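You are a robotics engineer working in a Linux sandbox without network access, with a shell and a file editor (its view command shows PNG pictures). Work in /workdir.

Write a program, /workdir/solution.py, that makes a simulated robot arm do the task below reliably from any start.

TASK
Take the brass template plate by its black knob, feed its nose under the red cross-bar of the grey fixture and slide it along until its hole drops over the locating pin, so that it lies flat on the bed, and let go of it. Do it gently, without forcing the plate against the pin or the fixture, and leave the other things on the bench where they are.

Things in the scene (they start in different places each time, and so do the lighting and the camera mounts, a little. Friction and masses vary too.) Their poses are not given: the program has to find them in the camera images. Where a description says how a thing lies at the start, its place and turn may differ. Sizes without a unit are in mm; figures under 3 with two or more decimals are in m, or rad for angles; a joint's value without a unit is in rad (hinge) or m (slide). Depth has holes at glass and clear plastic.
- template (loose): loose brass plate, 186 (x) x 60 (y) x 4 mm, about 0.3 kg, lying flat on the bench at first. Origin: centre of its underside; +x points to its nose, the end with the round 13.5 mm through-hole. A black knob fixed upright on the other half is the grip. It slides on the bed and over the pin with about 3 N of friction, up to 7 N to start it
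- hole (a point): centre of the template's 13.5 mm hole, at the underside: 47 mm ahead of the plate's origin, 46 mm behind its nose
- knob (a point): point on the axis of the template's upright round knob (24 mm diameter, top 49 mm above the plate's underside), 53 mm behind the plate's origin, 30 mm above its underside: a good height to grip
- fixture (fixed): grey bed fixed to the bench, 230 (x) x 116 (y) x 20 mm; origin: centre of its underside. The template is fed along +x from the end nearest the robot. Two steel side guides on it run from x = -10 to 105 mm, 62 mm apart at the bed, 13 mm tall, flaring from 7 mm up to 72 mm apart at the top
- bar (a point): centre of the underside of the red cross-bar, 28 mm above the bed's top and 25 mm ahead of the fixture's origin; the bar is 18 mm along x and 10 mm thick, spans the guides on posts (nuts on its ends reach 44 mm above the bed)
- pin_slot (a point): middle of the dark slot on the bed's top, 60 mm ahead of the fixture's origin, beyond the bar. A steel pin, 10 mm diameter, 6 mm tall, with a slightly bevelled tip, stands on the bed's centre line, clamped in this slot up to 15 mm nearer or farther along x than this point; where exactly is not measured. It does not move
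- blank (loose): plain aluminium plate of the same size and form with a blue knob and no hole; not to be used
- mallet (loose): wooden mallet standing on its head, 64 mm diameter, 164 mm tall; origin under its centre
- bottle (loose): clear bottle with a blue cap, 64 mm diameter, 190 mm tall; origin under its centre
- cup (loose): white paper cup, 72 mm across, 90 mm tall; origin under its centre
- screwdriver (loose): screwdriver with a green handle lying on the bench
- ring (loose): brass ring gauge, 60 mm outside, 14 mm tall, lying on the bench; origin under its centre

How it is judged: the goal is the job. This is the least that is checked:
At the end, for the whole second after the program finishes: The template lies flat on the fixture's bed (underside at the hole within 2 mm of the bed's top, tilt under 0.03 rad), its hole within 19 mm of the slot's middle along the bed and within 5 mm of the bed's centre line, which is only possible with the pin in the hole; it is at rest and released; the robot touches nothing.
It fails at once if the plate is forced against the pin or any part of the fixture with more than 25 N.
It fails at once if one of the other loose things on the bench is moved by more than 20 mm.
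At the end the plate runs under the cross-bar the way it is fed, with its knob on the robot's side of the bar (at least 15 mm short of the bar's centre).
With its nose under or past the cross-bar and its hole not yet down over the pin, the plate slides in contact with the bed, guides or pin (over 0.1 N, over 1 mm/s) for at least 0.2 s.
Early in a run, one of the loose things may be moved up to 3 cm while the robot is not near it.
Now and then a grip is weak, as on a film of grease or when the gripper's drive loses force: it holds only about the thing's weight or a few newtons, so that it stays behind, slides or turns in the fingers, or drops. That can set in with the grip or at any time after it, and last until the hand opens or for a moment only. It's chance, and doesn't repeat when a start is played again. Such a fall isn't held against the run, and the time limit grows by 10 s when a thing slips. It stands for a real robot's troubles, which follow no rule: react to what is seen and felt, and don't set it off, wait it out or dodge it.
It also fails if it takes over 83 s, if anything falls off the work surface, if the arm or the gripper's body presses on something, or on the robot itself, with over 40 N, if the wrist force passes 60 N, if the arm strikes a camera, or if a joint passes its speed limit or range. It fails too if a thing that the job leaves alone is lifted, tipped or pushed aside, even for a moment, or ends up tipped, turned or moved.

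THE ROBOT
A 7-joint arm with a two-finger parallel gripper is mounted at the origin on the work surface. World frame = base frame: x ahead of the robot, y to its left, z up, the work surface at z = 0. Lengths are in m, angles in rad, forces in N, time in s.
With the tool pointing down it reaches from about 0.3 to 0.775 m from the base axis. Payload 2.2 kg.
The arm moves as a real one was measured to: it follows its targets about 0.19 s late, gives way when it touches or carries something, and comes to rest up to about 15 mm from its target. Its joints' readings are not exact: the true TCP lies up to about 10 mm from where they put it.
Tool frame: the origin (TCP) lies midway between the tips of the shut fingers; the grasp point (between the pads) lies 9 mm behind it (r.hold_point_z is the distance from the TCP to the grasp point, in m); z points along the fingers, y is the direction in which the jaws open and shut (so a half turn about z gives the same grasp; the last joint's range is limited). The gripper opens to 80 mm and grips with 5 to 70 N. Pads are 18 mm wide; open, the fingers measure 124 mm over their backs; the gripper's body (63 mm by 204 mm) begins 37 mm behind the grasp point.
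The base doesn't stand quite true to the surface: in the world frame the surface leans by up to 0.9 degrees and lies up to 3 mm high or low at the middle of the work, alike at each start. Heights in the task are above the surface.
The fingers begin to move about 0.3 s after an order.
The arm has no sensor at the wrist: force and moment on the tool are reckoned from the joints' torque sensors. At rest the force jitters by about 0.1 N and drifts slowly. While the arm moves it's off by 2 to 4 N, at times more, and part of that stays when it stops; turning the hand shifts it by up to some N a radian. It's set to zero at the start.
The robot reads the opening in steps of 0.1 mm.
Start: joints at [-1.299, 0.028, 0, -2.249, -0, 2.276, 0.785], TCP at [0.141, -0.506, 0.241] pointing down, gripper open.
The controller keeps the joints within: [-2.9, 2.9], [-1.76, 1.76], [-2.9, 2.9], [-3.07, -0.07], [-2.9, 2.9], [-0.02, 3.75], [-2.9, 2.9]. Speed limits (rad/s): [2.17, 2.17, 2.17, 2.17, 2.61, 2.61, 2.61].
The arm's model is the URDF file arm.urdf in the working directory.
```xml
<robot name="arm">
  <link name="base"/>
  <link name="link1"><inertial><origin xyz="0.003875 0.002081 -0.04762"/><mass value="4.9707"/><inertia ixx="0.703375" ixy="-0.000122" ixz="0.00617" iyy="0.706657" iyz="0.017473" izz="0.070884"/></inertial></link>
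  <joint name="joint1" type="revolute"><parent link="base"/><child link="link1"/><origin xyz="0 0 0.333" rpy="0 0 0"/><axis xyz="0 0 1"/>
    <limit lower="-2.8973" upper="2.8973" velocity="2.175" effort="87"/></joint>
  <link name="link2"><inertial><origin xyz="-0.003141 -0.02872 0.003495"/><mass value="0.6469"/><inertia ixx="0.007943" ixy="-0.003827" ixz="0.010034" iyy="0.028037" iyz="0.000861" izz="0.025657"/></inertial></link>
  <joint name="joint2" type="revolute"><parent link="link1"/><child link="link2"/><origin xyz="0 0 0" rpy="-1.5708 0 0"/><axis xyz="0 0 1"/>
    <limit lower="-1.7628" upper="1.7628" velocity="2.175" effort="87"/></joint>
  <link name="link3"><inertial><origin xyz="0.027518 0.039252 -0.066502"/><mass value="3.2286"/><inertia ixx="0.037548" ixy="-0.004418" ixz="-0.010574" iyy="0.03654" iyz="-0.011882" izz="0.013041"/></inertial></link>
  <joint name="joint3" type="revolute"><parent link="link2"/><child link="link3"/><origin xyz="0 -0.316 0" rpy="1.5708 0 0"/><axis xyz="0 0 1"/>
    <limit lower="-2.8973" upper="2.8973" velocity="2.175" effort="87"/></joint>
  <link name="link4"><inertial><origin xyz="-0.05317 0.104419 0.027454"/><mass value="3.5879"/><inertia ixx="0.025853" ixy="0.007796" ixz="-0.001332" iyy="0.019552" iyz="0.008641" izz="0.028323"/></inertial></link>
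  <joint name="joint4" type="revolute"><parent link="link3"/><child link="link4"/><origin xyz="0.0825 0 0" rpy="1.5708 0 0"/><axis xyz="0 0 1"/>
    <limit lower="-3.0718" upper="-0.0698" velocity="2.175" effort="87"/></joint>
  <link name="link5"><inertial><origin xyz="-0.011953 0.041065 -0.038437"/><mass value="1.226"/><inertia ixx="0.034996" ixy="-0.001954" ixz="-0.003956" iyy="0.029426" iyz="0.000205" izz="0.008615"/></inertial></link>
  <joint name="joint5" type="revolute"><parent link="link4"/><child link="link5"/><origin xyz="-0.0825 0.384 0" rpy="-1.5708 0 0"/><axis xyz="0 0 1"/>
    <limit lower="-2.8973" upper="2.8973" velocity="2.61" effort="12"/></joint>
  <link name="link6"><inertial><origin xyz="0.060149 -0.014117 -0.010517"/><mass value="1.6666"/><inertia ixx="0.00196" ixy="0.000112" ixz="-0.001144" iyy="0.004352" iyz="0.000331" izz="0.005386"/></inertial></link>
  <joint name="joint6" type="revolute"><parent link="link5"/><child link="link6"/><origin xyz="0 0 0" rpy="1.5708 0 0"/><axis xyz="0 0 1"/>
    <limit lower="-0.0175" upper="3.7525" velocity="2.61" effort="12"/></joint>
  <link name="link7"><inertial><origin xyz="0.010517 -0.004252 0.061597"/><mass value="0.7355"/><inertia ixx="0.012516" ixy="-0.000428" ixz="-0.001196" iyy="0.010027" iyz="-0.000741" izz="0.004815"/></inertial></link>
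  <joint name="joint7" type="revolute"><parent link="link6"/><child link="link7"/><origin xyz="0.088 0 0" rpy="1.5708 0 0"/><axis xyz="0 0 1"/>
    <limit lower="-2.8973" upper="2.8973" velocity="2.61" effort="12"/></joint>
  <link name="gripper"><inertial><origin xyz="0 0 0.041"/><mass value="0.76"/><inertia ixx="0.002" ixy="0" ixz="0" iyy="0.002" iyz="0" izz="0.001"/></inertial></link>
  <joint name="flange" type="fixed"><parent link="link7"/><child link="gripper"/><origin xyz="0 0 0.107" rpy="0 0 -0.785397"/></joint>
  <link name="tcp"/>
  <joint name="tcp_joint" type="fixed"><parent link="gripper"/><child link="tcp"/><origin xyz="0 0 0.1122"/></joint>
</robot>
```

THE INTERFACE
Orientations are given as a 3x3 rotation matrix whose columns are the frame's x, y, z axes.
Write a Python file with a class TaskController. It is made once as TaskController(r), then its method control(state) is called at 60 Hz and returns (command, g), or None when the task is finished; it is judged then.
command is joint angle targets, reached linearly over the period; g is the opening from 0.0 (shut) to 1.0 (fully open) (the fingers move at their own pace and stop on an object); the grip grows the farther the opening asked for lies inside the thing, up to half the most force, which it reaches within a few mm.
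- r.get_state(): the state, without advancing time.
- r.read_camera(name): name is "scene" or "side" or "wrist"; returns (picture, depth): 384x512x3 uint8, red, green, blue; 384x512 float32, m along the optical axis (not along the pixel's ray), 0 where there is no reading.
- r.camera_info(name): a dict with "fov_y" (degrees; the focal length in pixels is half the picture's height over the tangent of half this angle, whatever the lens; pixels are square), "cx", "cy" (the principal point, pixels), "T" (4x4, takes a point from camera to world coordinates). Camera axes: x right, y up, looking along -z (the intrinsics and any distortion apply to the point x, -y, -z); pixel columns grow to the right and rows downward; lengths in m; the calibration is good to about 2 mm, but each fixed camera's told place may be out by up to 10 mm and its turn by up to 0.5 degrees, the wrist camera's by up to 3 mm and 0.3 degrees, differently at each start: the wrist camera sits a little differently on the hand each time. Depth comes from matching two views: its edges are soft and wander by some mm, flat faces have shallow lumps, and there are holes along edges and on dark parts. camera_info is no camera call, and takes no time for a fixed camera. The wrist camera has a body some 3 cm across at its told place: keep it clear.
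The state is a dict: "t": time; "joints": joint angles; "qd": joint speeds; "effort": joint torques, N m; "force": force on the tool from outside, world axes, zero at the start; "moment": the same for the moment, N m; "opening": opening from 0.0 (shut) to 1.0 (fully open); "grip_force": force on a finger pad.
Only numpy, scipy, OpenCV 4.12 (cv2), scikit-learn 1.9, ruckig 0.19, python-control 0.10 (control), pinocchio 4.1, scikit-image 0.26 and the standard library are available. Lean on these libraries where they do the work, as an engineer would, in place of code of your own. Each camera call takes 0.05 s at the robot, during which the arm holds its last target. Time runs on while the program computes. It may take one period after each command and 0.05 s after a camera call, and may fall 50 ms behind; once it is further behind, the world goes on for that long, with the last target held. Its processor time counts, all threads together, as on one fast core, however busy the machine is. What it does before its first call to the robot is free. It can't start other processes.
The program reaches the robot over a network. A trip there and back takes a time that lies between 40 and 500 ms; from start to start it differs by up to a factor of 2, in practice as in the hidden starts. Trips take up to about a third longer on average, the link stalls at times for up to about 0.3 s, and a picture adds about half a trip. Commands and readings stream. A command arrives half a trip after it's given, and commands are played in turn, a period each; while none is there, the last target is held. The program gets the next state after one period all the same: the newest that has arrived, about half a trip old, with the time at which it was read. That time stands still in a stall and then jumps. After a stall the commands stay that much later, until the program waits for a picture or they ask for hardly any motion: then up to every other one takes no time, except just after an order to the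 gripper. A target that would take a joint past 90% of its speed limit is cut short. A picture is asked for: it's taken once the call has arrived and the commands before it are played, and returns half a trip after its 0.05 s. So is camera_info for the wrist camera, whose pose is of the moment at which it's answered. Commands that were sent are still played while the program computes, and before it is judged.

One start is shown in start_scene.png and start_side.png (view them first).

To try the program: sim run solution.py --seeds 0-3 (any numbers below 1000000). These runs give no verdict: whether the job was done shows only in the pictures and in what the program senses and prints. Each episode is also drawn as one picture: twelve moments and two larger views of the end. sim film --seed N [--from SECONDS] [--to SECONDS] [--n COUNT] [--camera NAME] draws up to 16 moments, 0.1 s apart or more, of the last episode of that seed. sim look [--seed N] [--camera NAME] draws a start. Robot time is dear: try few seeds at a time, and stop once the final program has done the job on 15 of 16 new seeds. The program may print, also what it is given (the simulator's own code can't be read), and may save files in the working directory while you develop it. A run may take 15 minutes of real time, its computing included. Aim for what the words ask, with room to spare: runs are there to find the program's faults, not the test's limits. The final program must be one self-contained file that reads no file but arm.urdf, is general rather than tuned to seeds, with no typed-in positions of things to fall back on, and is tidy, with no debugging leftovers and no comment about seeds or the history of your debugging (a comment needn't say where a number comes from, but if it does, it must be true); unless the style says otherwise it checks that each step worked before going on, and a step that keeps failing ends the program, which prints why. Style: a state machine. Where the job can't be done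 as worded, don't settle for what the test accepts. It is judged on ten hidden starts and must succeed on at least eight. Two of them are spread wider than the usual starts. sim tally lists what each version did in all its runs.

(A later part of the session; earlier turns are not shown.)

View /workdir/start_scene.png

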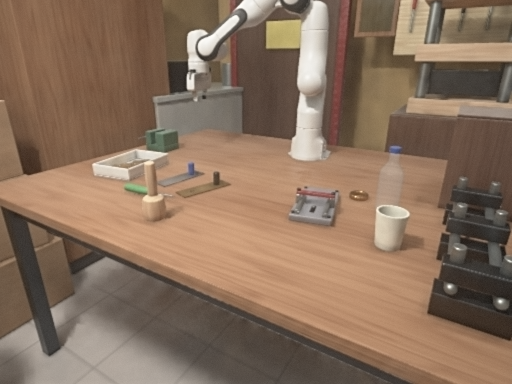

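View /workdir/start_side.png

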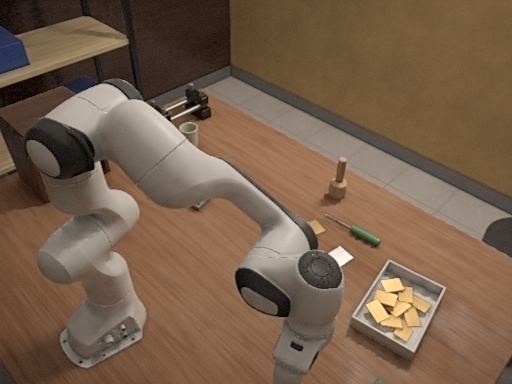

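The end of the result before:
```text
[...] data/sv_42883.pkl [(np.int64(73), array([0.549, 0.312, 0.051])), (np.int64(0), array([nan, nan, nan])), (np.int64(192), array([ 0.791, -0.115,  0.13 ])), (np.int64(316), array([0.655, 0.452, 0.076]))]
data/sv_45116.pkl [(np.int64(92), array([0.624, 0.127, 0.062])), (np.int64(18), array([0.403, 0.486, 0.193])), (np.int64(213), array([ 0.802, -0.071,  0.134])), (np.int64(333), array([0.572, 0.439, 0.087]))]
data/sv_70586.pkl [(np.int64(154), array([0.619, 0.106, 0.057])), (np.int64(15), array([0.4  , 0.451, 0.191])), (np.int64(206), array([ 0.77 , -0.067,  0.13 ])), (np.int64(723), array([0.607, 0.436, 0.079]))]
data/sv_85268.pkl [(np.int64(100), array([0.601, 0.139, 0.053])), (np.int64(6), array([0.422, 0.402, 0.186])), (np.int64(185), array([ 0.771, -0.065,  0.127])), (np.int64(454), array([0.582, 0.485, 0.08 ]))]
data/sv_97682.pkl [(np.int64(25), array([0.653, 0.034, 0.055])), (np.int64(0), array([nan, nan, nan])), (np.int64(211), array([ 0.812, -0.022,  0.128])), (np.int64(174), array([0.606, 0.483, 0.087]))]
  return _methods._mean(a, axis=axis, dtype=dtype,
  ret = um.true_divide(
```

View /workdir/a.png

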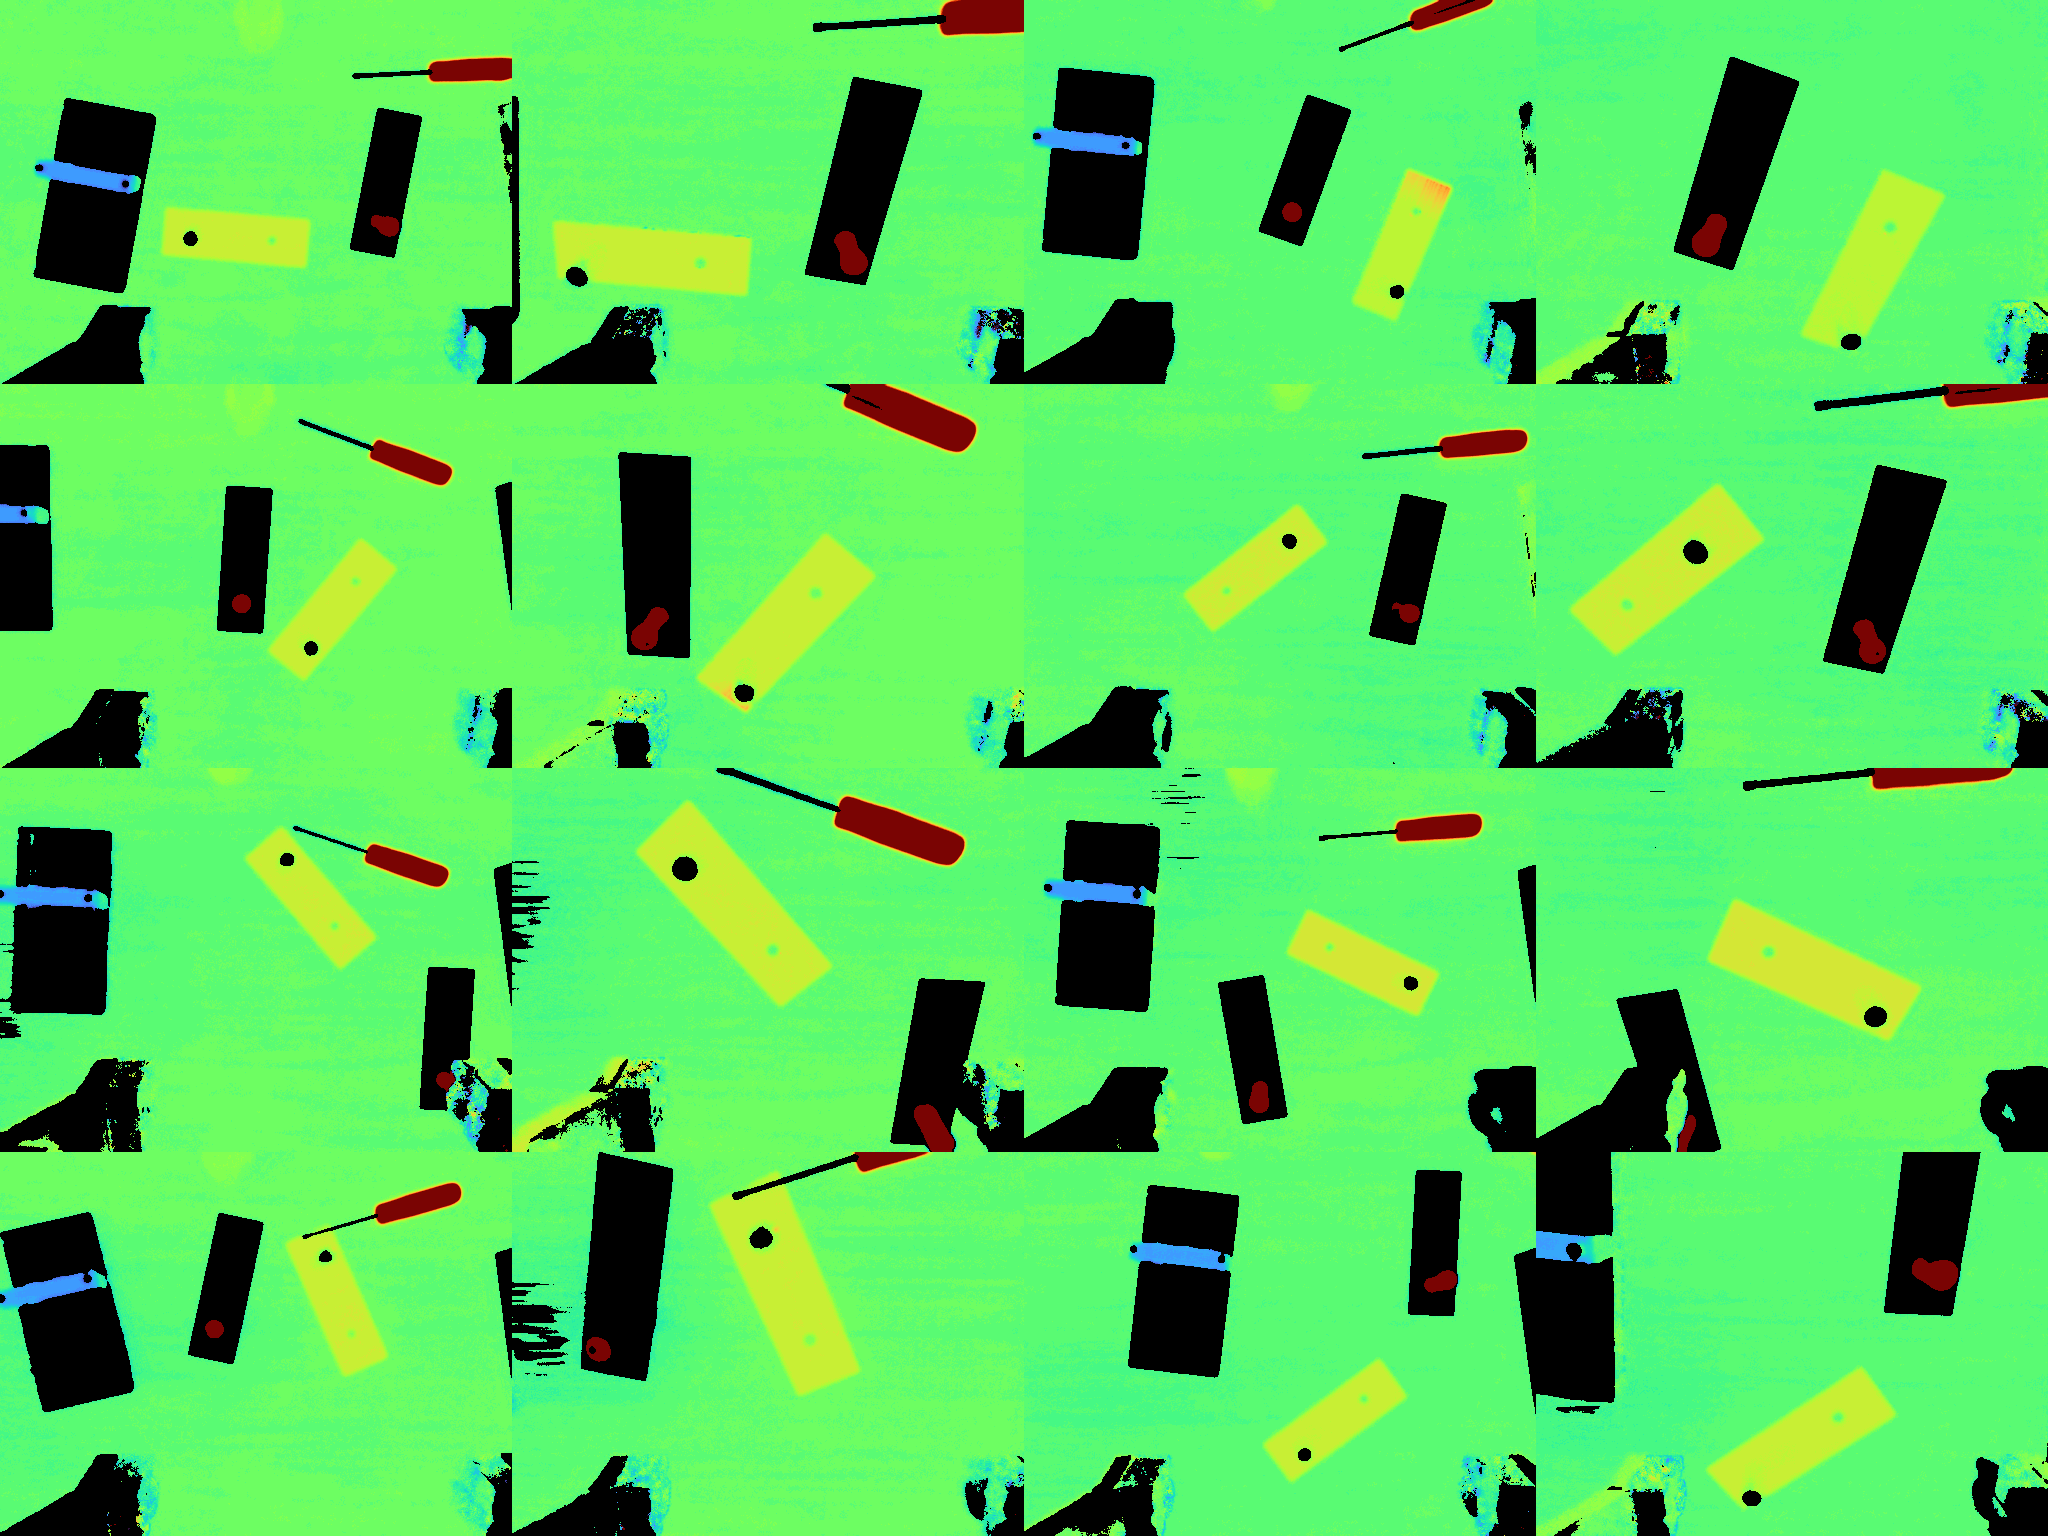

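```bash
cd /workdir; cat > solution.py <<'EOF'
"""Feed the brass template under the fixture's cross-bar and seat its hole on the pin.

A state machine (TaskController) drives three parts:
  Arm       turns tool poses into joint targets, allowing for the arm's give and friction;
  View      measures the template and the fixture in a colour and depth picture;
  BenchMap  remembers how tall everything else is, for choosing grips and paths.

Poses are 4x4 matrices in the frame that the joint readings give. That frame is some mm out,
so each thing is measured again with the wrist camera from close by before it is touched.
"""
import os
from collections import deque

import cv2
import numpy as np
import pinocchio as pin
import ruckig
from scipy.optimize import least_squares
from scipy.spatial.transform import Rotation
from sklearn.linear_model import RANSACRegressor

DT = 1 / 60

# Template, in its own frame: origin at the centre of the underside, x towards the nose.
PLATE_HALF = np.array([0.093, 0.030])
PLATE_THICKNESS = 0.004
PLATE_WEIGHT = 2.9
PLATE_CENTROID = np.array([-0.005, 0.0, 0.004])
HOLE_X = 0.047
KNOB_X = -0.053
KNOB_RADIUS = 0.012
KNOB_TOP = 0.049
GRIP_HEIGHT = 0.030

# Fixture, in the bed frame: origin at the centre of the bed's top, x along the feed.
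BED_HALF = np.array([0.115, 0.058])
BED_THICKNESS = 0.020
BAR_X = 0.025
BAR_UNDERSIDE = 0.028
SLOT_X = 0.060
PIN_RANGE = 0.015
PIN_HEIGHT = 0.006

# Gripper.
FULL_OPENING = 0.080
CLEAR_OPENING = 0.046

# Plan. Heights are of the template's underside; speeds are (m/s, rad/s).
SURVEY_SPOTS = ((0.52, -0.12), (0.52, 0.18), (0.42, -0.32), (0.60, -0.12), (0.38, 0.0))
SURVEY_HEIGHT = 0.42
LOOK_HEIGHT = 0.22
CARRY_HEIGHTS = (0.048, 0.085, 0.215)
FEED_HEIGHT = 0.018
FEED_START_NOSE = -0.025
SLIDE_RUN_UP = 0.028
SLIDE_SPEED = 0.012
FAST, CARRY, NEAR, GENTLE = (0.40, 1.5), (0.14, 0.8), (0.08, 0.5), (0.03, 0.2)
MAX_VISITS = 5


# ---------------------------------------------------------------------------- geometry

def pose(x=0.0, y=0.0, z=0.0, yaw=0.0, pitch=0.0, roll=0.0):
    T = np.eye(4)
    T[:3, :3] = pin.rpy.rpyToMatrix(roll, pitch, yaw)
    T[:3, 3] = x, y, z
    return T


POINT_DOWN = pose(roll=np.pi)
inv = np.linalg.inv


def apply(T, points):
    return np.asarray(points) @ T[:3, :3].T + T[:3, 3]


def wrap(angle):
    return (angle + np.pi) % (2 * np.pi) - np.pi


def yaw_of(T):
    return np.arctan2(T[1, 0], T[0, 0])


def tilt_of(T):
    return np.arccos(np.clip(T[2, 2], -1, 1))


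def raised(T, height):
    return pose(z=height) @ T


def frame_on(plane, point, heading):
    """Frame on a plane (given as a frame), under `point`, with x as near `heading` as can be."""
    normal = plane[:3, 2]
    x = heading - normal * (heading @ normal)
    x /= np.linalg.norm(x)
    T = np.eye(4)
    T[:3, :3] = np.column_stack([x, np.cross(normal, x), normal])
    T[:3, 3] = point - normal * ((point - plane[:3, 3]) @ normal)
    return T


def fit_plane(points, tolerance=0.0015):
    """Frame on the dominant plane among the points, z up; None if there are too few."""
    if len(points) < 150:
        return None
    points = points[::max(1, len(points) // 3000)]
    ransac = RANSACRegressor(residual_threshold=tolerance, max_trials=25, random_state=0)
    ransac.fit(points[:, :2], points[:, 2])
    inliers = points[abs(ransac.predict(points[:, :2]) - points[:, 2]) < 1.3 * tolerance]
    centre = inliers.mean(0)
    normal = np.linalg.svd(inliers - centre, full_matrices=False)[2][2]
    T = np.eye(4)
    T[:3, :3] = Rotation.align_vectors(normal * np.sign(normal[2]), [0, 0, 1])[0].as_matrix()
    T[:3, 3] = centre
    return T


def outside(points, half):
    """Signed distance of points from a centred rectangle, in its plane."""
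    return np.maximum(abs(points[..., 0]) - half[0], abs(points[..., 1]) - half[1])


def from_knob(points):
    """Distance from the knob's axis of points in the template's frame."""
    return np.hypot(points[..., 0] - KNOB_X, points[..., 1])


def long_axis(points):
    return np.linalg.svd(points - points.mean(0), full_matrices=False)[2][0]


def patch(x0, x1, y0, y1, z, step=0.012):
    """Points that cover a level rectangle."""
    xs = np.linspace(x0, x1, int(np.ceil((x1 - x0) / step)) + 1)
    ys = np.linspace(y0, y1, int(np.ceil((y1 - y0) / step)) + 1)
    return np.array([(x, y, z) for x in xs for y in ys])


# Undersides of the template, and of the hand (about the grasp point, z up, x to the camera).
PLATE_SHAPE = patch(-PLATE_HALF[0], PLATE_HALF[0], -PLATE_HALF[1], PLATE_HALF[1], 0.0, 0.02)
FINGER_SHAPE = patch(-0.010, 0.010, -0.042, 0.042, -0.009)
BODY_SHAPE = np.vstack([patch(-0.032, 0.032, -0.102, 0.102, 0.037, 0.022),
                        patch(0.045, 0.088, -0.032, 0.020, 0.062, 0.022)])


# -------------------------------------------------------------------------- perception

def blobs(mask, min_pixels):
    """Masks of the connected parts of a mask, largest first."""
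    count, labels, stats, _ = cv2.connectedComponentsWithStats(mask.astype(np.uint8))
    areas = stats[:, cv2.CC_STAT_AREA]
    return [labels == i for i in sorted(range(1, count), key=lambda i: -areas[i])[:8]
            if areas[i] >= min_pixels]


def square(size):
    return np.ones((size, size), np.uint8)


class View:
    """One picture as a coloured point cloud."""

    def __init__(self, picture, depth, info, camera):
        focal = depth.shape[0] / 2 / np.tan(np.radians(info["fov_y"]) / 2)
        rows, cols = np.indices(depth.shape, dtype=np.float32)
        rays = np.dstack([(cols - info["cx"]) / focal, (info["cy"] - rows) / focal,
                          -np.ones_like(rows)])
        self.depth = cv2.medianBlur(depth, 3)
        self.valid = self.depth > 0
        self.eye = camera[:3, 3]
        self.rays = rays @ camera[:3, :3].T
        self.points = self.eye + self.rays * self.depth[..., None]
        self.pixel_area = (self.depth / focal) ** 2
        hue, sat, _ = cv2.split(cv2.cvtColor(cv2.blur(picture, (3, 3)), cv2.COLOR_RGB2HSV))
        self.brass = self.valid & (hue >= 17) & (hue <= 36) & (sat > 45)
        self.red = self.valid & ((hue <= 4) | (hue >= 170)) & (sat > 70)
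        self.blue = self.valid & (hue >= 100) & (hue <= 130) & (sat > 90)

    def local(self, T):
        return apply(inv(T), self.points)

    def bench(self):
        """Frame on the bench's surface."""
        near = (abs(self.points[..., 2]) < 0.035) & (np.hypot(self.points[..., 0] - 0.5,
                                                              self.points[..., 1]) < 0.5)
        return fit_plane(self.points[self.valid & near], 0.004 * np.median(self.depth) + 0.0005)

    def solid(self):
        """Pixels whose depth is not a blend of a near and a far surface."""
        spread = cv2.morphologyEx(self.depth, cv2.MORPH_GRADIENT, square(3))
        return self.valid & (spread < 0.03 * self.depth)

    def fit_face(self, guess, half, allowed, seed, knob=False):
        """Refine the frame of a rectangular top face: its plane first, then its outline.

        What the outline in view leaves open stays as guessed. Returns None if it doesn't fit.
        """
        plane = fit_plane(self.points[seed])
        if plane is None:
            return None
        T = frame_on(plane, guess[:3, 3], guess[:3, 0])
        local = self.local(T)
        height = np.where(self.valid, local[..., 2], 0).astype(np.float32)
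        face = (allowed & (abs(height) < 0.002)).astype(np.uint8)
        face = cv2.morphologyEx(face, cv2.MORPH_CLOSE, square(3))
        rim = (face > cv2.erode(face, square(3))) & (cv2.erode(height, square(9)) < -0.003)
        rim &= cv2.dilate(height, square(11)) < 0.003
        eye, rays = apply(inv(T), self.eye), self.rays[rim] @ T[:3, :3]
        rim = eye - rays * (eye[2] / rays[:, 2:])
        rim = rim[abs(outside(rim, half)) < 0.015]
        if len(rim) < 40:
            return None
        wall = np.empty((0, 3))
        if knob:
            wall = local[self.valid & (from_knob(local) < 0.022) & (abs(local[..., 1]) < 0.007)
                         & (height > 0.006) & (height < 0.035)]
            wall = wall[::max(1, len(wall) // 100)]

        def residuals(v):
            back = inv(pose(v[0], v[1], yaw=v[2]))
            return np.concatenate([outside(apply(back, rim), half) - v[3],
                                   from_knob(apply(back, wall)) - KNOB_RADIUS,
                                   v * [0.3, 0.3, 0.02, 3.0]]) * 1000

        v = least_squares(residuals, np.zeros(4), loss="soft_l1", f_scale=0.5,
                          x_scale=[1, 1, 10, 1], max_nfev=30).x
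        if np.median(abs(residuals(v)[:len(rim)])) > 1.5:
            return None
        return T @ pose(v[0], v[1], yaw=v[2])

    def track_template(self, guess, held=False):
        """The template's pose, given roughly where it is."""
        top = guess @ pose(z=PLATE_THICKNESS)
        local = self.local(top)
        near = self.brass & (outside(local, PLATE_HALF) < 0.02)
        seed = near & (abs(local[..., 2]) < 0.015) & (from_knob(local) > 0.02)
        top = self.fit_face(top, PLATE_HALF, near, seed, knob=held)
        return None if top is None else top @ pose(z=-PLATE_THICKNESS)

    def find_template(self):
        """The template's pose: a brass face with a dark knob standing on it."""
        for blob in blobs(self.brass, 400):
            plane = fit_plane(self.points[blob])
            if plane is None or self.pixel_area[blob].sum() < 0.002:
                continue
            height = self.local(plane)[..., 2] + PLATE_THICKNESS
            face = self.brass & (abs(height - PLATE_THICKNESS) < 0.002)
            tops = self.valid & (abs(height - KNOB_TOP) < 0.005) & ~self.red & ~self.blue
            for top in blobs(tops, 40):
                if not 0.00025 < self.pixel_area[top].sum() < 0.0008:
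                    continue
                foot = frame_on(plane, self.points[top].mean(0), plane[:3, 0])[:3, 3]
                reach = np.linalg.norm(self.points[face] - foot, axis=1)
                if self.pixel_area[face][reach < 0.03].sum() < 0.0007:
                    continue
                points = self.points[face][reach < 0.155]
                heading = long_axis(points)
                heading *= np.sign(heading @ (points.mean(0) - foot))
                guess = frame_on(plane, foot, heading) @ pose(-KNOB_X, z=-PLATE_THICKNESS)
                found = self.track_template(guess)
                if found is not None:
                    return found
        return None

    def track_bed(self, guess):
        """The bed frame, given roughly where it is."""
        local = self.local(guess)
        near = self.valid & ~self.brass & (outside(local, BED_HALF) < 0.02)
        return self.fit_face(guess, BED_HALF, near, near & (abs(local[..., 2]) < 0.008))

    def find_bed(self, bench):
        """The bed frame, starting from the red cross-bar."""
        height = self.local(bench)[..., 2] - BED_THICKNESS
        for bar in blobs(self.red & (abs(height - BAR_UNDERSIDE - 0.010) < 0.006), 100):
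            points = self.points[bar]
            across = long_axis(points)
            low, high = np.percentile((points - points.mean(0)) @ across, [1, 99])
            if not 0.075 < high - low < 0.14:
                continue
            centre = points.mean(0) + across * (low + high) / 2
            heading = np.cross(across, bench[:3, 2])
            heading *= np.sign(heading[:2] @ centre[:2])
            bed = self.track_bed(frame_on(bench, centre, heading) @ pose(-BAR_X, z=BED_THICKNESS))
            if bed is not None:
                return self.track_bed(bed)
        return None

    def find_pin(self, bed):
        """Where the pin stands along the bed."""
        x, y, z = np.moveaxis(self.local(bed), -1, 0)
        slot = self.valid & (abs(x - SLOT_X) < PIN_RANGE + 0.009) & (abs(y) < 0.010)
        for tip in blobs(slot & (z > PIN_HEIGHT / 2) & (z < 2 * PIN_HEIGHT), 25):
            return float(x[tip].mean())
        return None

    def surroundings(self, template):
        """Points round the template that stand above its underside, in its frame."""
        local = self.local(template)[self.solid() & (self.depth > 0.13)]
        rim = outside(local, PLATE_HALF)
        own = (from_knob(local) < KNOB_RADIUS + 0.009) | ((rim < 0.004) & (local[:, 2] < 0.008))
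        return local[~own & (rim < 0.12) & (local[:, 2] > 0.003)]


class BenchMap:
    """Height above the bench of everything but the template, on a grid."""

    CELL = 0.005
    CORNER = np.array([0.0, -0.8])
    SHAPE = (220, 320)

    def __init__(self):
        self.close = np.zeros(self.SHAPE, np.float32)
        self.tall = np.zeros(self.SHAPE, np.float32)

    def cells(self, points):
        index = ((points[..., :2] - self.CORNER) / self.CELL).astype(int)
        index = np.clip(index, 0, np.array(self.SHAPE) - 1)
        return index[..., 0], index[..., 1]

    def add_overview(self, view, bench):
        """Note the tall things in a distant view, leaving out the robot."""
        x, y = view.points[..., 0], view.points[..., 1]
        height = view.local(bench)[..., 2]
        keep = view.solid() & (height > 0.075) & (height < 0.22) & (x > 0.28) & (abs(y) < 0.7)
        np.maximum.at(self.tall, self.cells(view.points[keep]), height[keep])

    def add(self, view, bench, template):
        """Replace what a wrist view shows, leaving out the fingers."""
        keep = view.solid() & (view.depth > 0.13)
        points = view.points[keep]
        height = apply(inv(bench), points)[:, 2]
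        if template is not None:
            local = apply(inv(template), points)
            height[(outside(local, PLATE_HALF) < 0.005) & (local[:, 2] < 0.008)] = 0
            height[from_knob(local) < KNOB_RADIUS + 0.012] = 0
        cells = self.cells(points)
        self.close[cells] = 0
        np.maximum.at(self.close, cells, height.astype(np.float32))

    def heights(self, margin):
        """Function that gives the greatest height within `margin` of each of some points."""
        size = 2 * round(margin / self.CELL) + 1
        disc = cv2.getStructuringElement(cv2.MORPH_ELLIPSE, (size, size))
        grown = cv2.dilate(np.maximum(self.close, self.tall), disc)
        return lambda points: grown[self.cells(points)]


# ---------------------------------------------------------------------------- planning

def last_joint(tool):
    """Angle that the last joint needs for a tool pose that points about down."""
    return wrap(np.arctan2(tool[1, 3], tool[0, 3]) + np.pi / 4 - yaw_of(tool))


def to_coordinates(tool):
    """Tool pose as x, y, z, yaw, pitch, roll, with the yaw unwrapped as the last joint turns."""
    roll, pitch, _ = pin.rpy.matrixToRpy((tool @ POINT_DOWN)[:3, :3])
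    yaw = np.arctan2(tool[1, 3], tool[0, 3]) + np.pi / 4 - last_joint(tool)
    return np.r_[tool[:3, 3], yaw, pitch, roll]


def to_tool(coordinates):
    return pose(*coordinates) @ POINT_DOWN


def swept(path, shape):
    """World points of a shape (given in a level, z-up tool frame) at each x, y, z, yaw of a path."""
    cos, sin = np.cos(path[:, 3:4]), np.sin(path[:, 3:4])
    x, y, z = shape.T
    return path[:, None, :3] + np.stack([cos * x - sin * y, sin * x + cos * y, 0 * cos + z], -1)


def choose_grip(template, bench_z, bench_map):
    """Turn of the hand about the round knob: as near square as joint range and room allow."""
    fine, wide, wider = (bench_map.heights(margin) for margin in (0.005, 0.010, 0.025))
    best, best_cost = None, np.inf
    for turn in np.linspace(-0.75, 0.75, 11):
        grip = template @ pose(KNOB_X, 0, GRIP_HEIGHT, yaw=turn)
        if abs(last_joint(grip)) > 2.72:
            continue
        fingers, body = apply(grip, FINGER_SHAPE), apply(grip, BODY_SHAPE)
        cost = abs(turn)
        for heights, points, weight in ((fine, fingers, 10), (wide, body, 10), (wider, body, 1)):
            clash = heights(points) > points[:, 2] - bench_z - 0.002
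            cost += weight * (clash.any() + clash.mean())
        if cost < best_cost:
            best, best_cost = turn, cost
    return best


def plan_draw_out(around):
    """Shift along the bench (template frame) that frees the plate from what overhangs it.

    Zero if nothing does, None if there is no way out.
    """
    over = around[(around[:, 2] > 0.008) & (outside(around, PLATE_HALF) < 0.004)]
    if len(over) < 8:
        return np.zeros(3)
    around = np.unique(np.round(around / 0.002), axis=0) * 0.002
    apart = np.linalg.norm(around[:, None, :2] - over[::max(1, len(over) // 30), :2], axis=2)
    others = around[apart.min(1) > 0.012]
    allowed = np.minimum(outside(others, PLATE_HALF) - 0.001, 0.008)
    tall = around[around[:, 2] > 0.008]
    knob_room = min(from_knob(tall).min() - 0.001, 0.03)
    directions = [np.array([np.cos(a), np.sin(a), 0]) for a in np.arange(16) * np.pi / 8]
    for distance in np.arange(0.005, 0.10, 0.005):
        directions = [d for d in directions
                      if np.sum(outside(others - d * distance, PLATE_HALF) < allowed) < 4
                      and from_knob(tall - d * distance).min() > knob_room]
        for d in directions:
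            if outside(over - d * distance, PLATE_HALF).min() > 0.014:
                return d * distance
    return None


def plan_carry(start, goal, held, hold_z, bench_map, bed):
    """Choose a height and a via point for the carry; None if every way is blocked.

    `start` and `goal` are tool coordinates with the template at bench level. Low ways that
    don't pass over loose things are preferred, since the template may drop at any time.
    """
    plate = apply(POINT_DOWN @ held, PLATE_SHAPE)
    hand = BODY_SHAPE + [0, 0, hold_z + GRIP_HEIGHT - hold_z]
    exact, tight, roomy = (bench_map.heights(margin) for margin in (0.005, 0.015, 0.035))
    steps = np.linspace(0, 1, 14)[:, None]
    vias = [start + [dx, dy, 0, 0, 0, 0] + (goal - start) * [s, s, s, turn, 1, 1]
            for s in (0.0, 0.5) for turn in (0.0, 0.5, 1.0)
            for dx in (0.05, 0.0, -0.05, -0.10, -0.16) for dy in (-0.06, 0.0, 0.06)]
    best, best_cost = None, np.inf
    for via in vias:
        path = np.vstack([start + (via - start) * steps, via + (goal - via) * steps])
        radius = np.hypot(path[:, 0], path[:, 1])
        wrist = np.arctan2(path[:, 1], path[:, 0]) + np.pi / 4 - path[:, 3]
        if (np.hypot(*via[:2]) < 0.34 or radius.max() > max(0.74, radius[0])
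                or abs(wrist).max() > 2.8):
            continue
        under_plate, under_hand = swept(path, plate), swept(path, hand)
        loose = (exact(under_plate) > 0.0035) & (outside(apply(inv(bed), under_plate), BED_HALF) > 0.015)
        effort = sum(max(np.linalg.norm(leg[:3]) / CARRY[0], abs(leg[3]) / CARRY[1])
                     for leg in (via - start, goal - via))
        need = [np.maximum(heights(under_plate).max(1),
                           (heights(under_hand) - hand[:, 2]).max(1)) + 0.012
                for heights in (tight, roomy)]
        for rank, height in enumerate(CARRY_HEIGHTS):
            cost = effort + 40 * loose.mean() + 4 * rank ** 2 + 15 * np.mean(need[1] > height)
            if need[0].max() < height and cost < best_cost:
                best, best_cost = (height, via), cost
    return best


# --------------------------------------------------------------------------------- arm

class Arm:
    """Makes the tool follow a reference pose.

    The arm acts as a spring and damper to its targets, in the joints and at the flange, with
    dry friction in each joint. Targets are offset to supply the torque that a motion needs,
    and a slow trim takes out the rest. The constants are fitted to a logged motion of this arm.
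    """

    JOINT_STIFFNESS = np.diag([40.0, 30, 50, 25, 35, 25, 10])
    JOINT_DAMPING = np.diag([5.0, 6.4, 5.6, 5.0, 3.4, 2.3, 1.2])
    FLANGE_STIFFNESS = np.array([390.0] * 3 + [13.0] * 3)
    FLANGE_DAMPING = np.array([32.0] * 3 + [1.5] * 3)
    FRICTION = np.array([0.84, 1.07, 0.80, 0.72, 0.76, 0.73, 0.28])
    TORQUE_BIAS = np.array([-0.04, -1.65, -0.04, 1.22, 0.06, 0.04, -0.08])
    FREE_JOINTS = [0, 1, 3, 4, 5, 6]
    TRIM_RATE = 1.2
    TRIM_LIMIT = 0.025
    LAG_TICKS = (10, 32)

    def __init__(self, joints):
        path = os.path.join(os.path.dirname(os.path.abspath(__file__)), "arm.urdf")
        self.model = pin.buildModelFromUrdf(path if os.path.exists(path) else "arm.urdf")
        self.data = self.model.createData()
        self.tcp, self.flange = self.model.getFrameId("tcp"), self.model.getFrameId("gripper")
        self.limits = self.model.lowerPositionLimit + 0.03, self.model.upperPositionLimit - 0.03
        self.q = np.array(joints, float)
        self.reference = self.forward(self.q)
        self.history = deque([self.q] * self.LAG_TICKS[1], maxlen=self.LAG_TICKS[1])
        self.target = self.q.copy()
        self.velocity, self.trim, self.sense, self.friction, self.error = np.zeros((5, 7))
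        self.trimming = True
        self.load = None

    def forward(self, q):
        pin.framesForwardKinematics(self.model, self.data, np.asarray(q, float))
        return self.data.oMf[self.tcp].homogeneous.copy()

    def jacobian(self, q, frame):
        return pin.computeFrameJacobian(self.model, self.data, q, frame, pin.LOCAL_WORLD_ALIGNED)

    def set_reference(self, tool, jump=False):
        """Move the reference to a nearby pose; a jump is not taken for a fast motion."""
        q = self.q.copy()
        for _ in range(6 if jump else 2):
            now = self.forward(q)
            error = np.r_[tool[:3, 3] - now[:3, 3], pin.log3(tool[:3, :3] @ now[:3, :3].T)]
            J = self.jacobian(q, self.tcp)[:, self.FREE_JOINTS]
            q[self.FREE_JOINTS] += np.linalg.solve(J.T @ J + 1e-4 * np.eye(6), J.T @ error)
        self.reference, self.q = tool, np.clip(q, *self.limits)
        if jump:
            self.velocity = np.zeros(7)
            self.forget_lag()

    def forget_lag(self):
        self.history.extend([self.q] * len(self.history))

    def next_target(self, joints):
        """Joint targets for this period."""
        step = self.q - self.history[-1]
        acceleration = np.clip((step / DT - self.velocity) / DT, -4, 4)
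        self.velocity = step / DT
        self.history.append(self.q)

        # The link's delay varies, so the reading is compared with the nearest recent reference.
        errors = np.array(self.history)[:-self.LAG_TICKS[0]] - joints
        self.error = errors[np.argmin((errors ** 2).sum(1))]
        if self.trimming:
            excess = self.error - np.clip(self.error, -0.0004, 0.0004)
            rate = self.TRIM_RATE / (1 + 5 * abs(self.velocity).max())
            trim = np.clip(self.trim + rate * DT * excess, -self.TRIM_LIMIT, self.TRIM_LIMIT)
            step, self.trim = step + trim - self.trim, trim
        self.sense = np.clip(self.sense + step / 0.0002, -1, 1)
        self.friction += 0.3 * (0.85 * self.FRICTION * self.sense - self.friction)

        J = self.jacobian(self.q, self.flange)
        stiffness = self.JOINT_STIFFNESS + (J.T * self.FLANGE_STIFFNESS) @ J
        damping = self.JOINT_DAMPING + (J.T * self.FLANGE_DAMPING) @ J
        torque = self.TORQUE_BIAS + self.friction + damping @ self.velocity
        torque += pin.crba(self.model, self.data, self.q) @ acceleration
        if self.load is not None:
            weight, point = self.load
            lift = np.array([0, 0, weight])
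            wrench = np.r_[lift, np.cross(self.reference[:3, :3] @ point, lift)]
            torque += self.jacobian(self.q, self.tcp).T @ wrench
        wanted = np.clip(self.q + self.trim + np.linalg.solve(stiffness, torque), *self.limits)
        self.target = self.target + np.clip(wanted - self.target, -1.9 * DT, 1.9 * DT)
        return self.target


def progress(change, speed):
    """Fractions, one per period, of a jerk-limited move by `change` in tool coordinates."""
    cruise = max(np.linalg.norm(change[:3]) / speed[0], np.linalg.norm(change[3:]) / speed[1], 0.02)
    request, trajectory = ruckig.InputParameter(1), ruckig.Trajectory(1)
    request.current_position, request.target_position = [0.0], [1.0]
    request.max_velocity = [1 / cruise]
    request.max_acceleration = [2.5 / cruise]
    request.max_jerk = [12 / cruise]
    ruckig.Ruckig(1).calculate(request, trajectory)
    ticks = int(np.ceil(trajectory.duration / DT))
    return [trajectory.at_time(trajectory.duration * (i + 1) / ticks)[0][0] for i in range(ticks)]


# ----------------------------------------------------------------------- state machine

class Setback(Exception):
    """A step did not work; the hand has to let go and start from a new look."""


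class TaskController:
    """Each state is a generator that yields once per period and returns the next state.

    survey -> inspect -> approach -> grasp -> lift -> carry -> feed -> slide -> release -> verify
    A Setback in any of them leads to set_down, and from there back to approach.
    """

    def __init__(self, r):
        self.r = r
        self.state = r.get_state()
        self.arm = Arm(self.state["joints"])
        self.wrist_info = r.camera_info("wrist")
        self.hand_eye = inv(self.tool()) @ self.wrist_info["T"]
        self.opening = FULL_OPENING
        self.forces = deque([np.zeros(3)], maxlen=5)
        self.map = BenchMap()
        self.bed = None           # bed frame
        self.pin_x = None         # the pin's place along the bed
        self.template = None      # the template's pose when last seen
        self.bench_z = 0.0        # the bench's height at the template
        self.draw_out = None      # shift that frees the template from anything overhanging it
        self.gripped = None       # the template in the tool frame, as gripped
        self.held = None          # the same as last measured; None while the hand is empty
        self.machine = self.run()

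    def control(self, state):
        self.state = state
        self.forces.append(np.array(state["force"]))
        if next(self.machine, "finished") == "finished":
            return None
        return self.arm.next_target(state["joints"]), self.opening / FULL_OPENING

    def run(self):
        visits, state = {}, self.survey
        while state is not None:
            name = state.__name__
            visits[name] = visits.get(name, 0) + 1
            if visits[name] > MAX_VISITS and state != self.set_down:
                self.say(f"giving up: '{name}' was tried {MAX_VISITS} times")
                if self.held is not None:
                    yield from self.set_down()
                return
            self.say(name)
            try:
                state = yield from state()
            except Setback as setback:
                self.say(f"{name} failed: {setback}")
                state = self.set_down

    def say(self, text):
        print(f"[{self.state['t']:5.1f} s] {text}")

    # ----- sensing

    def tool(self):
        return self.arm.forward(self.state["joints"])

    def force(self):
        return np.mean(self.forces, axis=0)

    def gap(self):
        return self.state["opening"] * FULL_OPENING

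    def on_bed(self, template, x=HOLE_X):
        """Pose, in the bed frame, of the point at `x` on the template's centre line."""
        return inv(self.bed) @ template @ pose(x)

    def is_seated(self, template):
        hole = self.on_bed(template)
        return (abs(hole[2, 3]) < 0.0016 and tilt_of(hole) < 0.02 and abs(hole[1, 3]) < 0.004
                and abs(hole[0, 3] - self.pin_x) < 0.007 and abs(yaw_of(hole)) < 0.1)

    def is_entered(self, template):
        """Whether the nose is between the guides or under the bar."""
        nose = self.on_bed(template, PLATE_HALF[0])
        return (-0.012 < nose[0, 3] < 0.18 and abs(nose[1, 3]) < 0.04 and abs(yaw_of(nose)) < 0.6
                and nose[2, 3] < BAR_UNDERSIDE
                and self.on_bed(template, KNOB_X)[0, 3] < BAR_X)

    def look(self):
        yield from self.wait(0.2)
        picture, depth = self.r.read_camera("wrist")
        self.state = self.r.get_state()
        self.arm.forget_lag()
        return View(picture, depth, self.wrist_info, self.tool() @ self.hand_eye)

    def look_around(self):
        """Look for the template from above, and map the things round it."""
        view = yield from self.look()
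        bench, template = view.bench(), view.find_template()
        if bench is None:
            raise Setback("the bench is not in view")
        self.map.add(view, bench, template)
        if template is not None:
            self.template = template
            self.bench_z = frame_on(bench, template[:3, 3], bench[:3, 0])[2, 3]
        return view, bench, template

    def check_grip(self):
        """Measure the template in the hand; a Setback if it has slipped."""
        view = yield from self.look()
        self.feel_grip()
        template = view.track_template(self.tool() @ self.held, held=True)
        if template is None:
            raise Setback("the template is not where the hand should hold it")
        self.template, self.held = template, inv(self.tool()) @ template
        knob = pose(KNOB_X, 0, GRIP_HEIGHT)
        slip = inv(self.gripped @ knob) @ self.held @ knob
        shift = np.linalg.norm(slip[:3, 3])
        if tilt_of(slip) > 0.07 or abs(yaw_of(slip)) > 0.15 or shift > 0.007:
            raise Setback(f"the template slipped by {1000 * shift:.0f} mm, tilting "
                          f"{tilt_of(slip):.2f} rad and turning {yaw_of(slip):.2f} rad")
        return view

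    def check_grip_and_bed(self):
        view = yield from self.check_grip()
        bed = view.track_bed(self.bed)
        if bed is not None:
            self.bed = bed

    def feel_grip(self):
        if self.gap() < 1.5 * KNOB_RADIUS:
            raise Setback("the knob is not between the fingers")

    # ----- moving

    def wait(self, seconds):
        for _ in range(round(seconds / DT)):
            yield

    def settle(self, tolerance=0.001, timeout=1.2):
        """Wait until the tool is at its reference, as far as the joints tell."""
        for _ in range(round(timeout / DT)):
            miss = inv(self.arm.reference) @ self.tool()
            if (np.linalg.norm(miss[:3, 3]) < tolerance
                    and np.linalg.norm(pin.log3(miss[:3, :3])) < 6 * tolerance):
                return
            yield

    def relax(self):
        """Take the reference back to where the tool is, so that it stops pushing."""
        self.arm.set_reference(self.tool(), jump=True)

    def move(self, tool, speed, max_force=15.0, feel=True):
        """Move in a straight line; a Setback if the force changes too much or the knob is lost."""
        start = to_coordinates(self.arm.reference)
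        change = to_coordinates(tool) - start
        rest = self.force()
        for fraction in progress(change, speed):
            self.arm.set_reference(to_tool(start + fraction * change))
            yield
            push = np.linalg.norm(self.force() - rest)
            if push > max_force:
                self.relax()
                raise Setback(f"met {push:.0f} N on the way")
            if feel and self.held is not None:
                self.feel_grip()

    def rise(self):
        """Go straight up to where the hand clears everything on the bench."""
        climb = LOOK_HEIGHT - self.arm.reference[2, 3]
        if climb > 0.01:
            yield from self.move(raised(self.arm.reference, climb), (0.25, 1.0), max_force=25)

    def hover(self, point, yaw):
        """Go above a point, as near to it as the reach allows, with the hand pointing down."""
        yield from self.rise()
        x, y = point[:2] * np.clip(np.hypot(*point[:2]), 0.33, 0.73) / np.hypot(*point[:2])
        tool = to_tool([x, y, LOOK_HEIGHT, yaw, 0, 0])
        excess = last_joint(tool) - np.clip(last_joint(tool), -2.72, 2.72)
        yield from self.move(to_tool([x, y, LOOK_HEIGHT, yaw + excess, 0, 0]), FAST, max_force=25)

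    def feeding(self, hole_x, height, pitch=0.0):
        """Tool pose that has the template on the bed's centre line with its hole as given."""
        return self.bed @ pose(hole_x, 0, height, pitch=pitch) @ pose(-HOLE_X) @ inv(self.held)

    def take_weight(self, share):
        self.arm.load = share * PLATE_WEIGHT, apply(self.held, PLATE_CENTROID)

    def let_go(self):
        self.opening, self.held, self.arm.load = CLEAR_OPENING, None, None
        self.arm.trimming = False
        for _ in range(round(2.0 / DT)):
            if abs(self.gap() - CLEAR_OPENING) < 0.004:
                break
            yield
        self.arm.trimming = True

    # ----- states

    def survey(self):
        """Find the template and the fixture from high above the bench."""
        if self.bed is None:
            info = self.r.camera_info("scene")
            overview = View(*self.r.read_camera("scene"), info, info["T"])
            self.map.add_overview(overview, np.eye(4))
        self.template = None
        yield from self.rise()
        for x, y in SURVEY_SPOTS:
            yield from self.move(to_tool([x, y, SURVEY_HEIGHT, 0, -0.3, 0]), FAST, max_force=25)
            view, bench, _ = yield from self.look_around()
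            if self.bed is None:
                self.bed = view.find_bed(bench)
            if self.bed is not None and self.template is not None:
                return self.inspect if self.pin_x is None else self.approach
        self.say("giving up: found no " + ("fixture" if self.bed is None else
                                           "template with its knob up"))
        return None

    def inspect(self):
        """Measure the fixture and its pin from straight above."""
        yield from self.hover(apply(self.bed, [0.03, 0, 0]), yaw_of(self.bed))
        view, bench, _ = yield from self.look_around()
        bed = view.find_bed(bench)
        pin_x = None if bed is None else view.find_pin(bed)
        if pin_x is None:
            self.bed = None
            return self.survey
        self.bed, self.pin_x = bed, pin_x
        return self.approach

    def approach(self):
        """Look at the template and what lies round it, from above."""
        yaw = yaw_of(self.template)
        yield from self.hover(apply(self.template, [0.02, 0, 0]), yaw)
        view, _, template = yield from self.look_around()
        if template is None:
            return self.survey
        if self.is_seated(template):
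            return self.verify
        self.draw_out = np.zeros(3)
        if outside(self.on_bed(template, 0)[:3, 3], BED_HALF) > 0.03 and tilt_of(template) < 0.06:
            self.draw_out = plan_draw_out(view.surroundings(template))
        if self.draw_out is None:
            self.say("giving up: something lies over the template and it can't be drawn out")
            return None
        return self.grasp

    def grasp(self):
        """Come down over the knob, measure it once more, and grip it."""
        turn = choose_grip(self.template, self.bench_z, self.map)
        if turn is None or tilt_of(self.template) > 0.7:
            self.say("giving up: the knob lies so that the hand can't take it")
            return None
        grip = pose(KNOB_X, 0, GRIP_HEIGHT - self.r.hold_point_z, yaw=turn) @ POINT_DOWN
        above = self.template @ grip @ pose(z=-0.055)
        self.opening = FULL_OPENING
        over_knob = raised(above, LOOK_HEIGHT - 0.02 - above[2, 3])
        yield from self.move(over_knob, FAST)
        yield from self.move(above, (0.22, 1.0))
        view = yield from self.look()
        template = view.track_template(self.template)
        if template is None:
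            raise Setback("the template is no longer where it was seen")
        self.template, self.opening = template, CLEAR_OPENING
        yield from self.move(template @ grip @ pose(z=-0.04), NEAR)
        yield from self.settle(0.002)
        yield from self.move(template @ grip, NEAR, max_force=10)
        yield from self.settle()
        self.gripped = inv(self.tool()) @ template
        self.arm.trimming, self.opening = False, 0.0
        gaps = deque(maxlen=10)
        for _ in range(round(2.5 / DT)):
            gaps.append(self.gap())
            if gaps[0] < 0.034 and np.ptp(gaps) < 0.0003:
                break
            yield
        self.arm.trimming = True
        if abs(self.gap() - 2 * KNOB_RADIUS) > 0.004:
            raise Setback(f"the fingers closed to {1000 * self.gap():.0f} mm")
        # The jaws centre the knob between them.
        self.gripped[1, 3] -= apply(self.gripped, [KNOB_X, 0, GRIP_HEIGHT])[1]
        self.held = self.gripped
        return self.lift

    def lift(self):
        """Free the template, raise it a little and see that it came along."""
        if self.draw_out.any():
            yield from self.draw_template_out()
        self.take_weight(1.0)
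        if self.is_entered(self.template):
            knob = self.on_bed(self.template, KNOB_X)
            level = self.bed @ pose(*knob[:2, 3], FEED_HEIGHT, yaw_of(knob)) @ pose(-KNOB_X)
            yield from self.move(level @ inv(self.held), GENTLE, max_force=12)
            return self.feed
        yield from self.move(raised(self.arm.reference, 0.025), NEAR)
        yield from self.check_grip()
        return self.carry

    def draw_template_out(self):
        """Slide the template along the bench, out from under whatever overhangs it."""
        start, shift = self.template[:3, 3], self.template[:3, :3] @ self.draw_out
        self.say(f"drawing the template out by {1000 * np.linalg.norm(shift):.0f} mm")
        self.take_weight(0.6)
        self.arm.trimming = False
        for _ in range(3):
            missing = start + shift - self.template[:3, 3]
            if np.linalg.norm(missing[:2]) < 0.005:
                self.arm.trimming = True
                return
            yield from self.move(pose(*missing[:2]) @ self.arm.reference, GENTLE, max_force=14)
            yield from self.check_grip()
        raise Setback("the template would not slide out")

    def carry(self):
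        """Take the template to the near end of the bed, checking the grip on the way."""
        hole_x = FEED_START_NOSE - (PLATE_HALF[0] - HOLE_X)
        goal = to_coordinates(self.feeding(hole_x, -BED_THICKNESS))
        start = to_coordinates(self.arm.reference)
        start[2] = self.bench_z + GRIP_HEIGHT - self.r.hold_point_z
        start[4:] = goal[4:]
        plan = plan_carry(start, goal, self.held, self.map, self.bed)
        if plan is None:
            raise Setback("there is no free way to the fixture")
        height, via = plan
        up = np.array([0, 0, height, 0, 0, 0])
        yield from self.move(to_tool(start + up), NEAR)
        for a, b in ((start, via), (via, goal)):
            legs = int(np.ceil(max(np.linalg.norm((b - a)[:2]) / 0.2, abs(b - a)[3] / 1.4) - 0.01))
            for leg in range(1, legs + 1):
                yield from self.move(to_tool(a + (b - a) * leg / legs + up), CARRY, max_force=12)
                if b is not goal or leg < legs:
                    yield from self.check_grip()
        yield from self.check_grip_and_bed()
        yield from self.move(self.feeding(hole_x, FEED_HEIGHT), NEAR, max_force=10)
        return self.feed

    def feed(self):
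        """Pass the nose under the bar and over the pin, clear of both and above the guides."""
        yield from self.settle(0.002)
        yield from self.check_grip_and_bed()
        before_pin = self.pin_x - 0.016 - (PLATE_HALF[0] - HOLE_X)
        hole_x = self.on_bed(self.template)[0, 3]
        yield from self.move(self.feeding(hole_x, FEED_HEIGHT), GENTLE, max_force=10)
        if hole_x < before_pin - 0.005:
            yield from self.move(self.feeding(before_pin, FEED_HEIGHT), (0.04, 0.2), max_force=9)
            yield from self.check_grip_and_bed()
        yield from self.move(self.feeding(self.pin_x - SLIDE_RUN_UP, FEED_HEIGHT), GENTLE, max_force=9)
        yield from self.settle()
        yield from self.check_grip_and_bed()
        return self.slide

    def slide(self):
        """Rest the template on the pin and slide it, pressing lightly, until the hole drops."""
        x, press, pitch = self.pin_x - SLIDE_RUN_UP, -0.001, 0.015
        yield from self.move(self.feeding(x, FEED_HEIGHT - 0.003, pitch), GENTLE, max_force=10)
        yield from self.settle()
        self.arm.trimming = False
        rest = self.force()
        yield from self.move(self.feeding(x, press, pitch), (0.015, 0.2), max_force=12)
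        speed = 0.0
        while True:
            speed = min(SLIDE_SPEED, speed + 0.05 * DT)
            x += speed * DT
            self.arm.set_reference(self.feeding(x, press, pitch))
            yield
            self.feel_grip()
            hole = self.on_bed(self.tool() @ self.held)[:3, 3]
            dropped = hole[2] < 0.002 and hole[0] > self.pin_x - 0.004
            stuck = x - hole[0] > 0.022 or np.linalg.norm(self.force() - rest) > 14
            if dropped or stuck or hole[0] > self.pin_x + 0.008:
                break
        self.arm.set_reference(self.feeding(hole[0], press, pitch), jump=True)
        yield from self.move(self.feeding(hole[0], -0.004), GENTLE, max_force=18)
        yield from self.wait(0.3)
        yield from self.check_grip_and_bed()
        hole = self.on_bed(self.template)[:3, 3]
        if hole[2] > PIN_HEIGHT / 2 or abs(hole[0] - self.pin_x) > 0.008:
            raise Setback(f"the hole is {1000 * (hole[0] - self.pin_x):.0f} mm past the pin "
                          f"and {1000 * hole[2]:.0f} mm above the bed")
        return self.release

    def release(self):
        self.relax()
        yield from self.let_go()
        return self.verify

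    def verify(self):
        """From above, with the hand clear: does the template lie flat with its hole on the pin?"""
        yield from self.hover(apply(self.bed, [0.0, 0, 0]), yaw_of(self.bed))
        view, _, template = yield from self.look_around()
        bed = view.track_bed(self.bed)
        if template is None or bed is None:
            return self.survey
        self.bed = bed
        if not self.is_seated(template):
            self.say("the template is not seated")
            return self.approach
        hole = self.on_bed(template)
        self.say(f"done: the hole is {1000 * (hole[0, 3] - self.pin_x):.1f} mm along and "
                 f"{1000 * hole[1, 3]:.1f} mm across from the pin, {1000 * hole[2, 3]:.1f} mm "
                 f"above the bed; tilt {tilt_of(hole):.3f} rad")
        return None

    def set_down(self):
        """After a setback: lower the template onto what is under it, and open the hand."""
        self.relax()
        self.arm.trimming = False
        yield from self.wait(0.3)
        if self.held is not None:
            self.template = self.tool() @ self.gripped
            if self.gap() > KNOB_RADIUS:
                knob = self.on_bed(self.template, KNOB_X)[:3, 3]
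                over_bed = outside(self.on_bed(self.template, 0)[:3, 3], BED_HALF) < 0.02
                drop = knob[2] + (0 if over_bed else BED_THICKNESS)
                try:
                    yield from self.move(raised(self.arm.reference, -max(drop, 0)), (0.04, 0.2),
                                         max_force=8, feel=False)
                except Setback:
                    pass
        yield from self.let_go()
        return self.survey if self.template is None or self.pin_x is None else self.approach
EOF
python - <<'EOF'
s=open('/workdir/solution.py').read()
s=s.replace("def plan_carry(start, goal, held, hold_z, bench_map, bed):","def plan_carry(start, goal, held, bench_map, bed):").replace("[0, 0, hold_z + GRIP_HEIGHT - hold_z]","[0, 0, GRIP_HEIGHT]")
open('/workdir/solution.py','w').write(s)
EOF
cat > t_perc.py <<'EOF'
import pickle,glob,time
from solution import *
np.set_printoptions(precision=4,suppress=True,linewidth=150)
f6=lambda T: None if T is None else np.r_[T[:3,3],yaw_of(T)]
for f in sorted(glob.glob('data/sv*.pkl')+glob.glob('data/id*')):
    print(f); m=BenchMap()
    for n,im,d,ci,st in pickle.load(open(f,'rb'))[1]:
        t=time.process_time(); v=View(im,d,ci,ci['T'])
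        if n=='scene': m.add_overview(v,np.eye(4)); continue
        b=v.bench(); T=v.find_template(); B=v.find_bed(b); m.add(v,b,T)
        print('  ',f6(T),f6(B),None if B is None else v.find_pin(B),None if T is None else plan_draw_out(v.surroundings(T)),round(time.process_time()-t,3))
    cv2.imwrite('map_%s.png'%f[-9:-4],cv2.applyColorMap((np.sqrt(np.clip(np.maximum(m.close,m.tall),0,.2)/.2)*255).astype('u1')[::-1,::-1],cv2.COLORMAP_TURBO))
I=[cv2.imread(f) for f in sorted(glob.glob('map_*.png'))]
cv2.imwrite('a.png',cv2.resize(np.vstack([np.hstack(I[i:i+3]) for i in (0,3,6)]),None,fx=2,fy=2,interpolation=0))
EOF
OMP_NUM_THREADS=1 python t_perc.py; rm map_*.png
cat > t_arm.py <<'EOF'
from solution import *
import matplotlib; matplotlib.use('Agg'); import matplotlib.pyplot as plt
q0=np.array([-1.299,0.028,0,-2.249,0,2.276,0.785])
fig,ax=plt.subplots(3,2,figsize=(18,12))
for row,(dl,fs,bs) in enumerate(((13,1,0),(18,.8,.4),(28,1.25,-.4))):
    A=Arm(q0);P=Arm(q0);q=q0.copy();v=np.zeros(7);cm=deque([q0]*dl,maxlen=dl);E=[];R=[]
    def gen():
        for c,sp,w in(([.52,-.12,.42,0,-.3,0],FAST,.5),([.6,.1,.22,.2,0,0],FAST,.5),([.55,-.2,.22,2.5,0,0],FAST,.5),([.55,-.2,.08,2.5,0,0],(.22,1),.5),([.55,-.2,.02,2.5,0,0],NEAR,2),([.55,-.2,.07,2.5,0,0],NEAR,0),([.45,.1,.07,.2,0,0],CARRY,2),([.55,.12,.07,.2,0,0],GENTLE,3)):
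            s=to_coordinates(A.reference);ch=to_coordinates(to_tool(c))-s
            for f in progress(ch,sp): A.set_reference(to_tool(s+f*ch)); yield
            for i in range(int(w*60)): yield
    for _ in gen():
        cm.append(A.next_target(q.copy()));c=cm[0];R.append(A.reference)
        J=P.jacobian(q,P.flange);K=A.JOINT_STIFFNESS+(J.T*A.FLANGE_STIFFNESS)@J;D=np.diag([5.3,6.6,5.9,5,3.5,2.4,1.3])+(J.T*A.FLANGE_DAMPING)@J
        M=pin.crba(P.model,P.data,q)+np.diag([.25,.3,.1,.05,.05,.05,.05]);h=DT/4
        for k in range(4):
            H=M+h*D;b=M@v+h*(K@(c-q)-A.TORQUE_BIAS-bs*np.array([0,1,0,-.6,0,.2,0]))
            for it in range(12):
                for j in range(7):
                    r=b[j]-H[j]@v+H[j,j]*v[j];v[j]=np.sign(r)*max(abs(r)-h*fs*A.FRICTION[j],0)/H[j,j]
            q=q+h*v
        T=P.forward(q);Tr=R[max(0,len(R)-dl)];E.append(np.r_[T[:3,3]-Tr[:3,3],pin.log3(T[:3,:3]@Tr[:3,:3].T),np.linalg.norm(A.velocity)])
    E=np.array(E);ax[row,0].plot(E[:,:3]*1000);ax[row,0].plot(E[:,6]*5,'k:');ax[row,1].plot(E[:,3:6]);ax[row,0].grid();ax[row,1].grid()
plt.tight_layout();plt.savefig('b.png')
EOF
python t_arm.py
```

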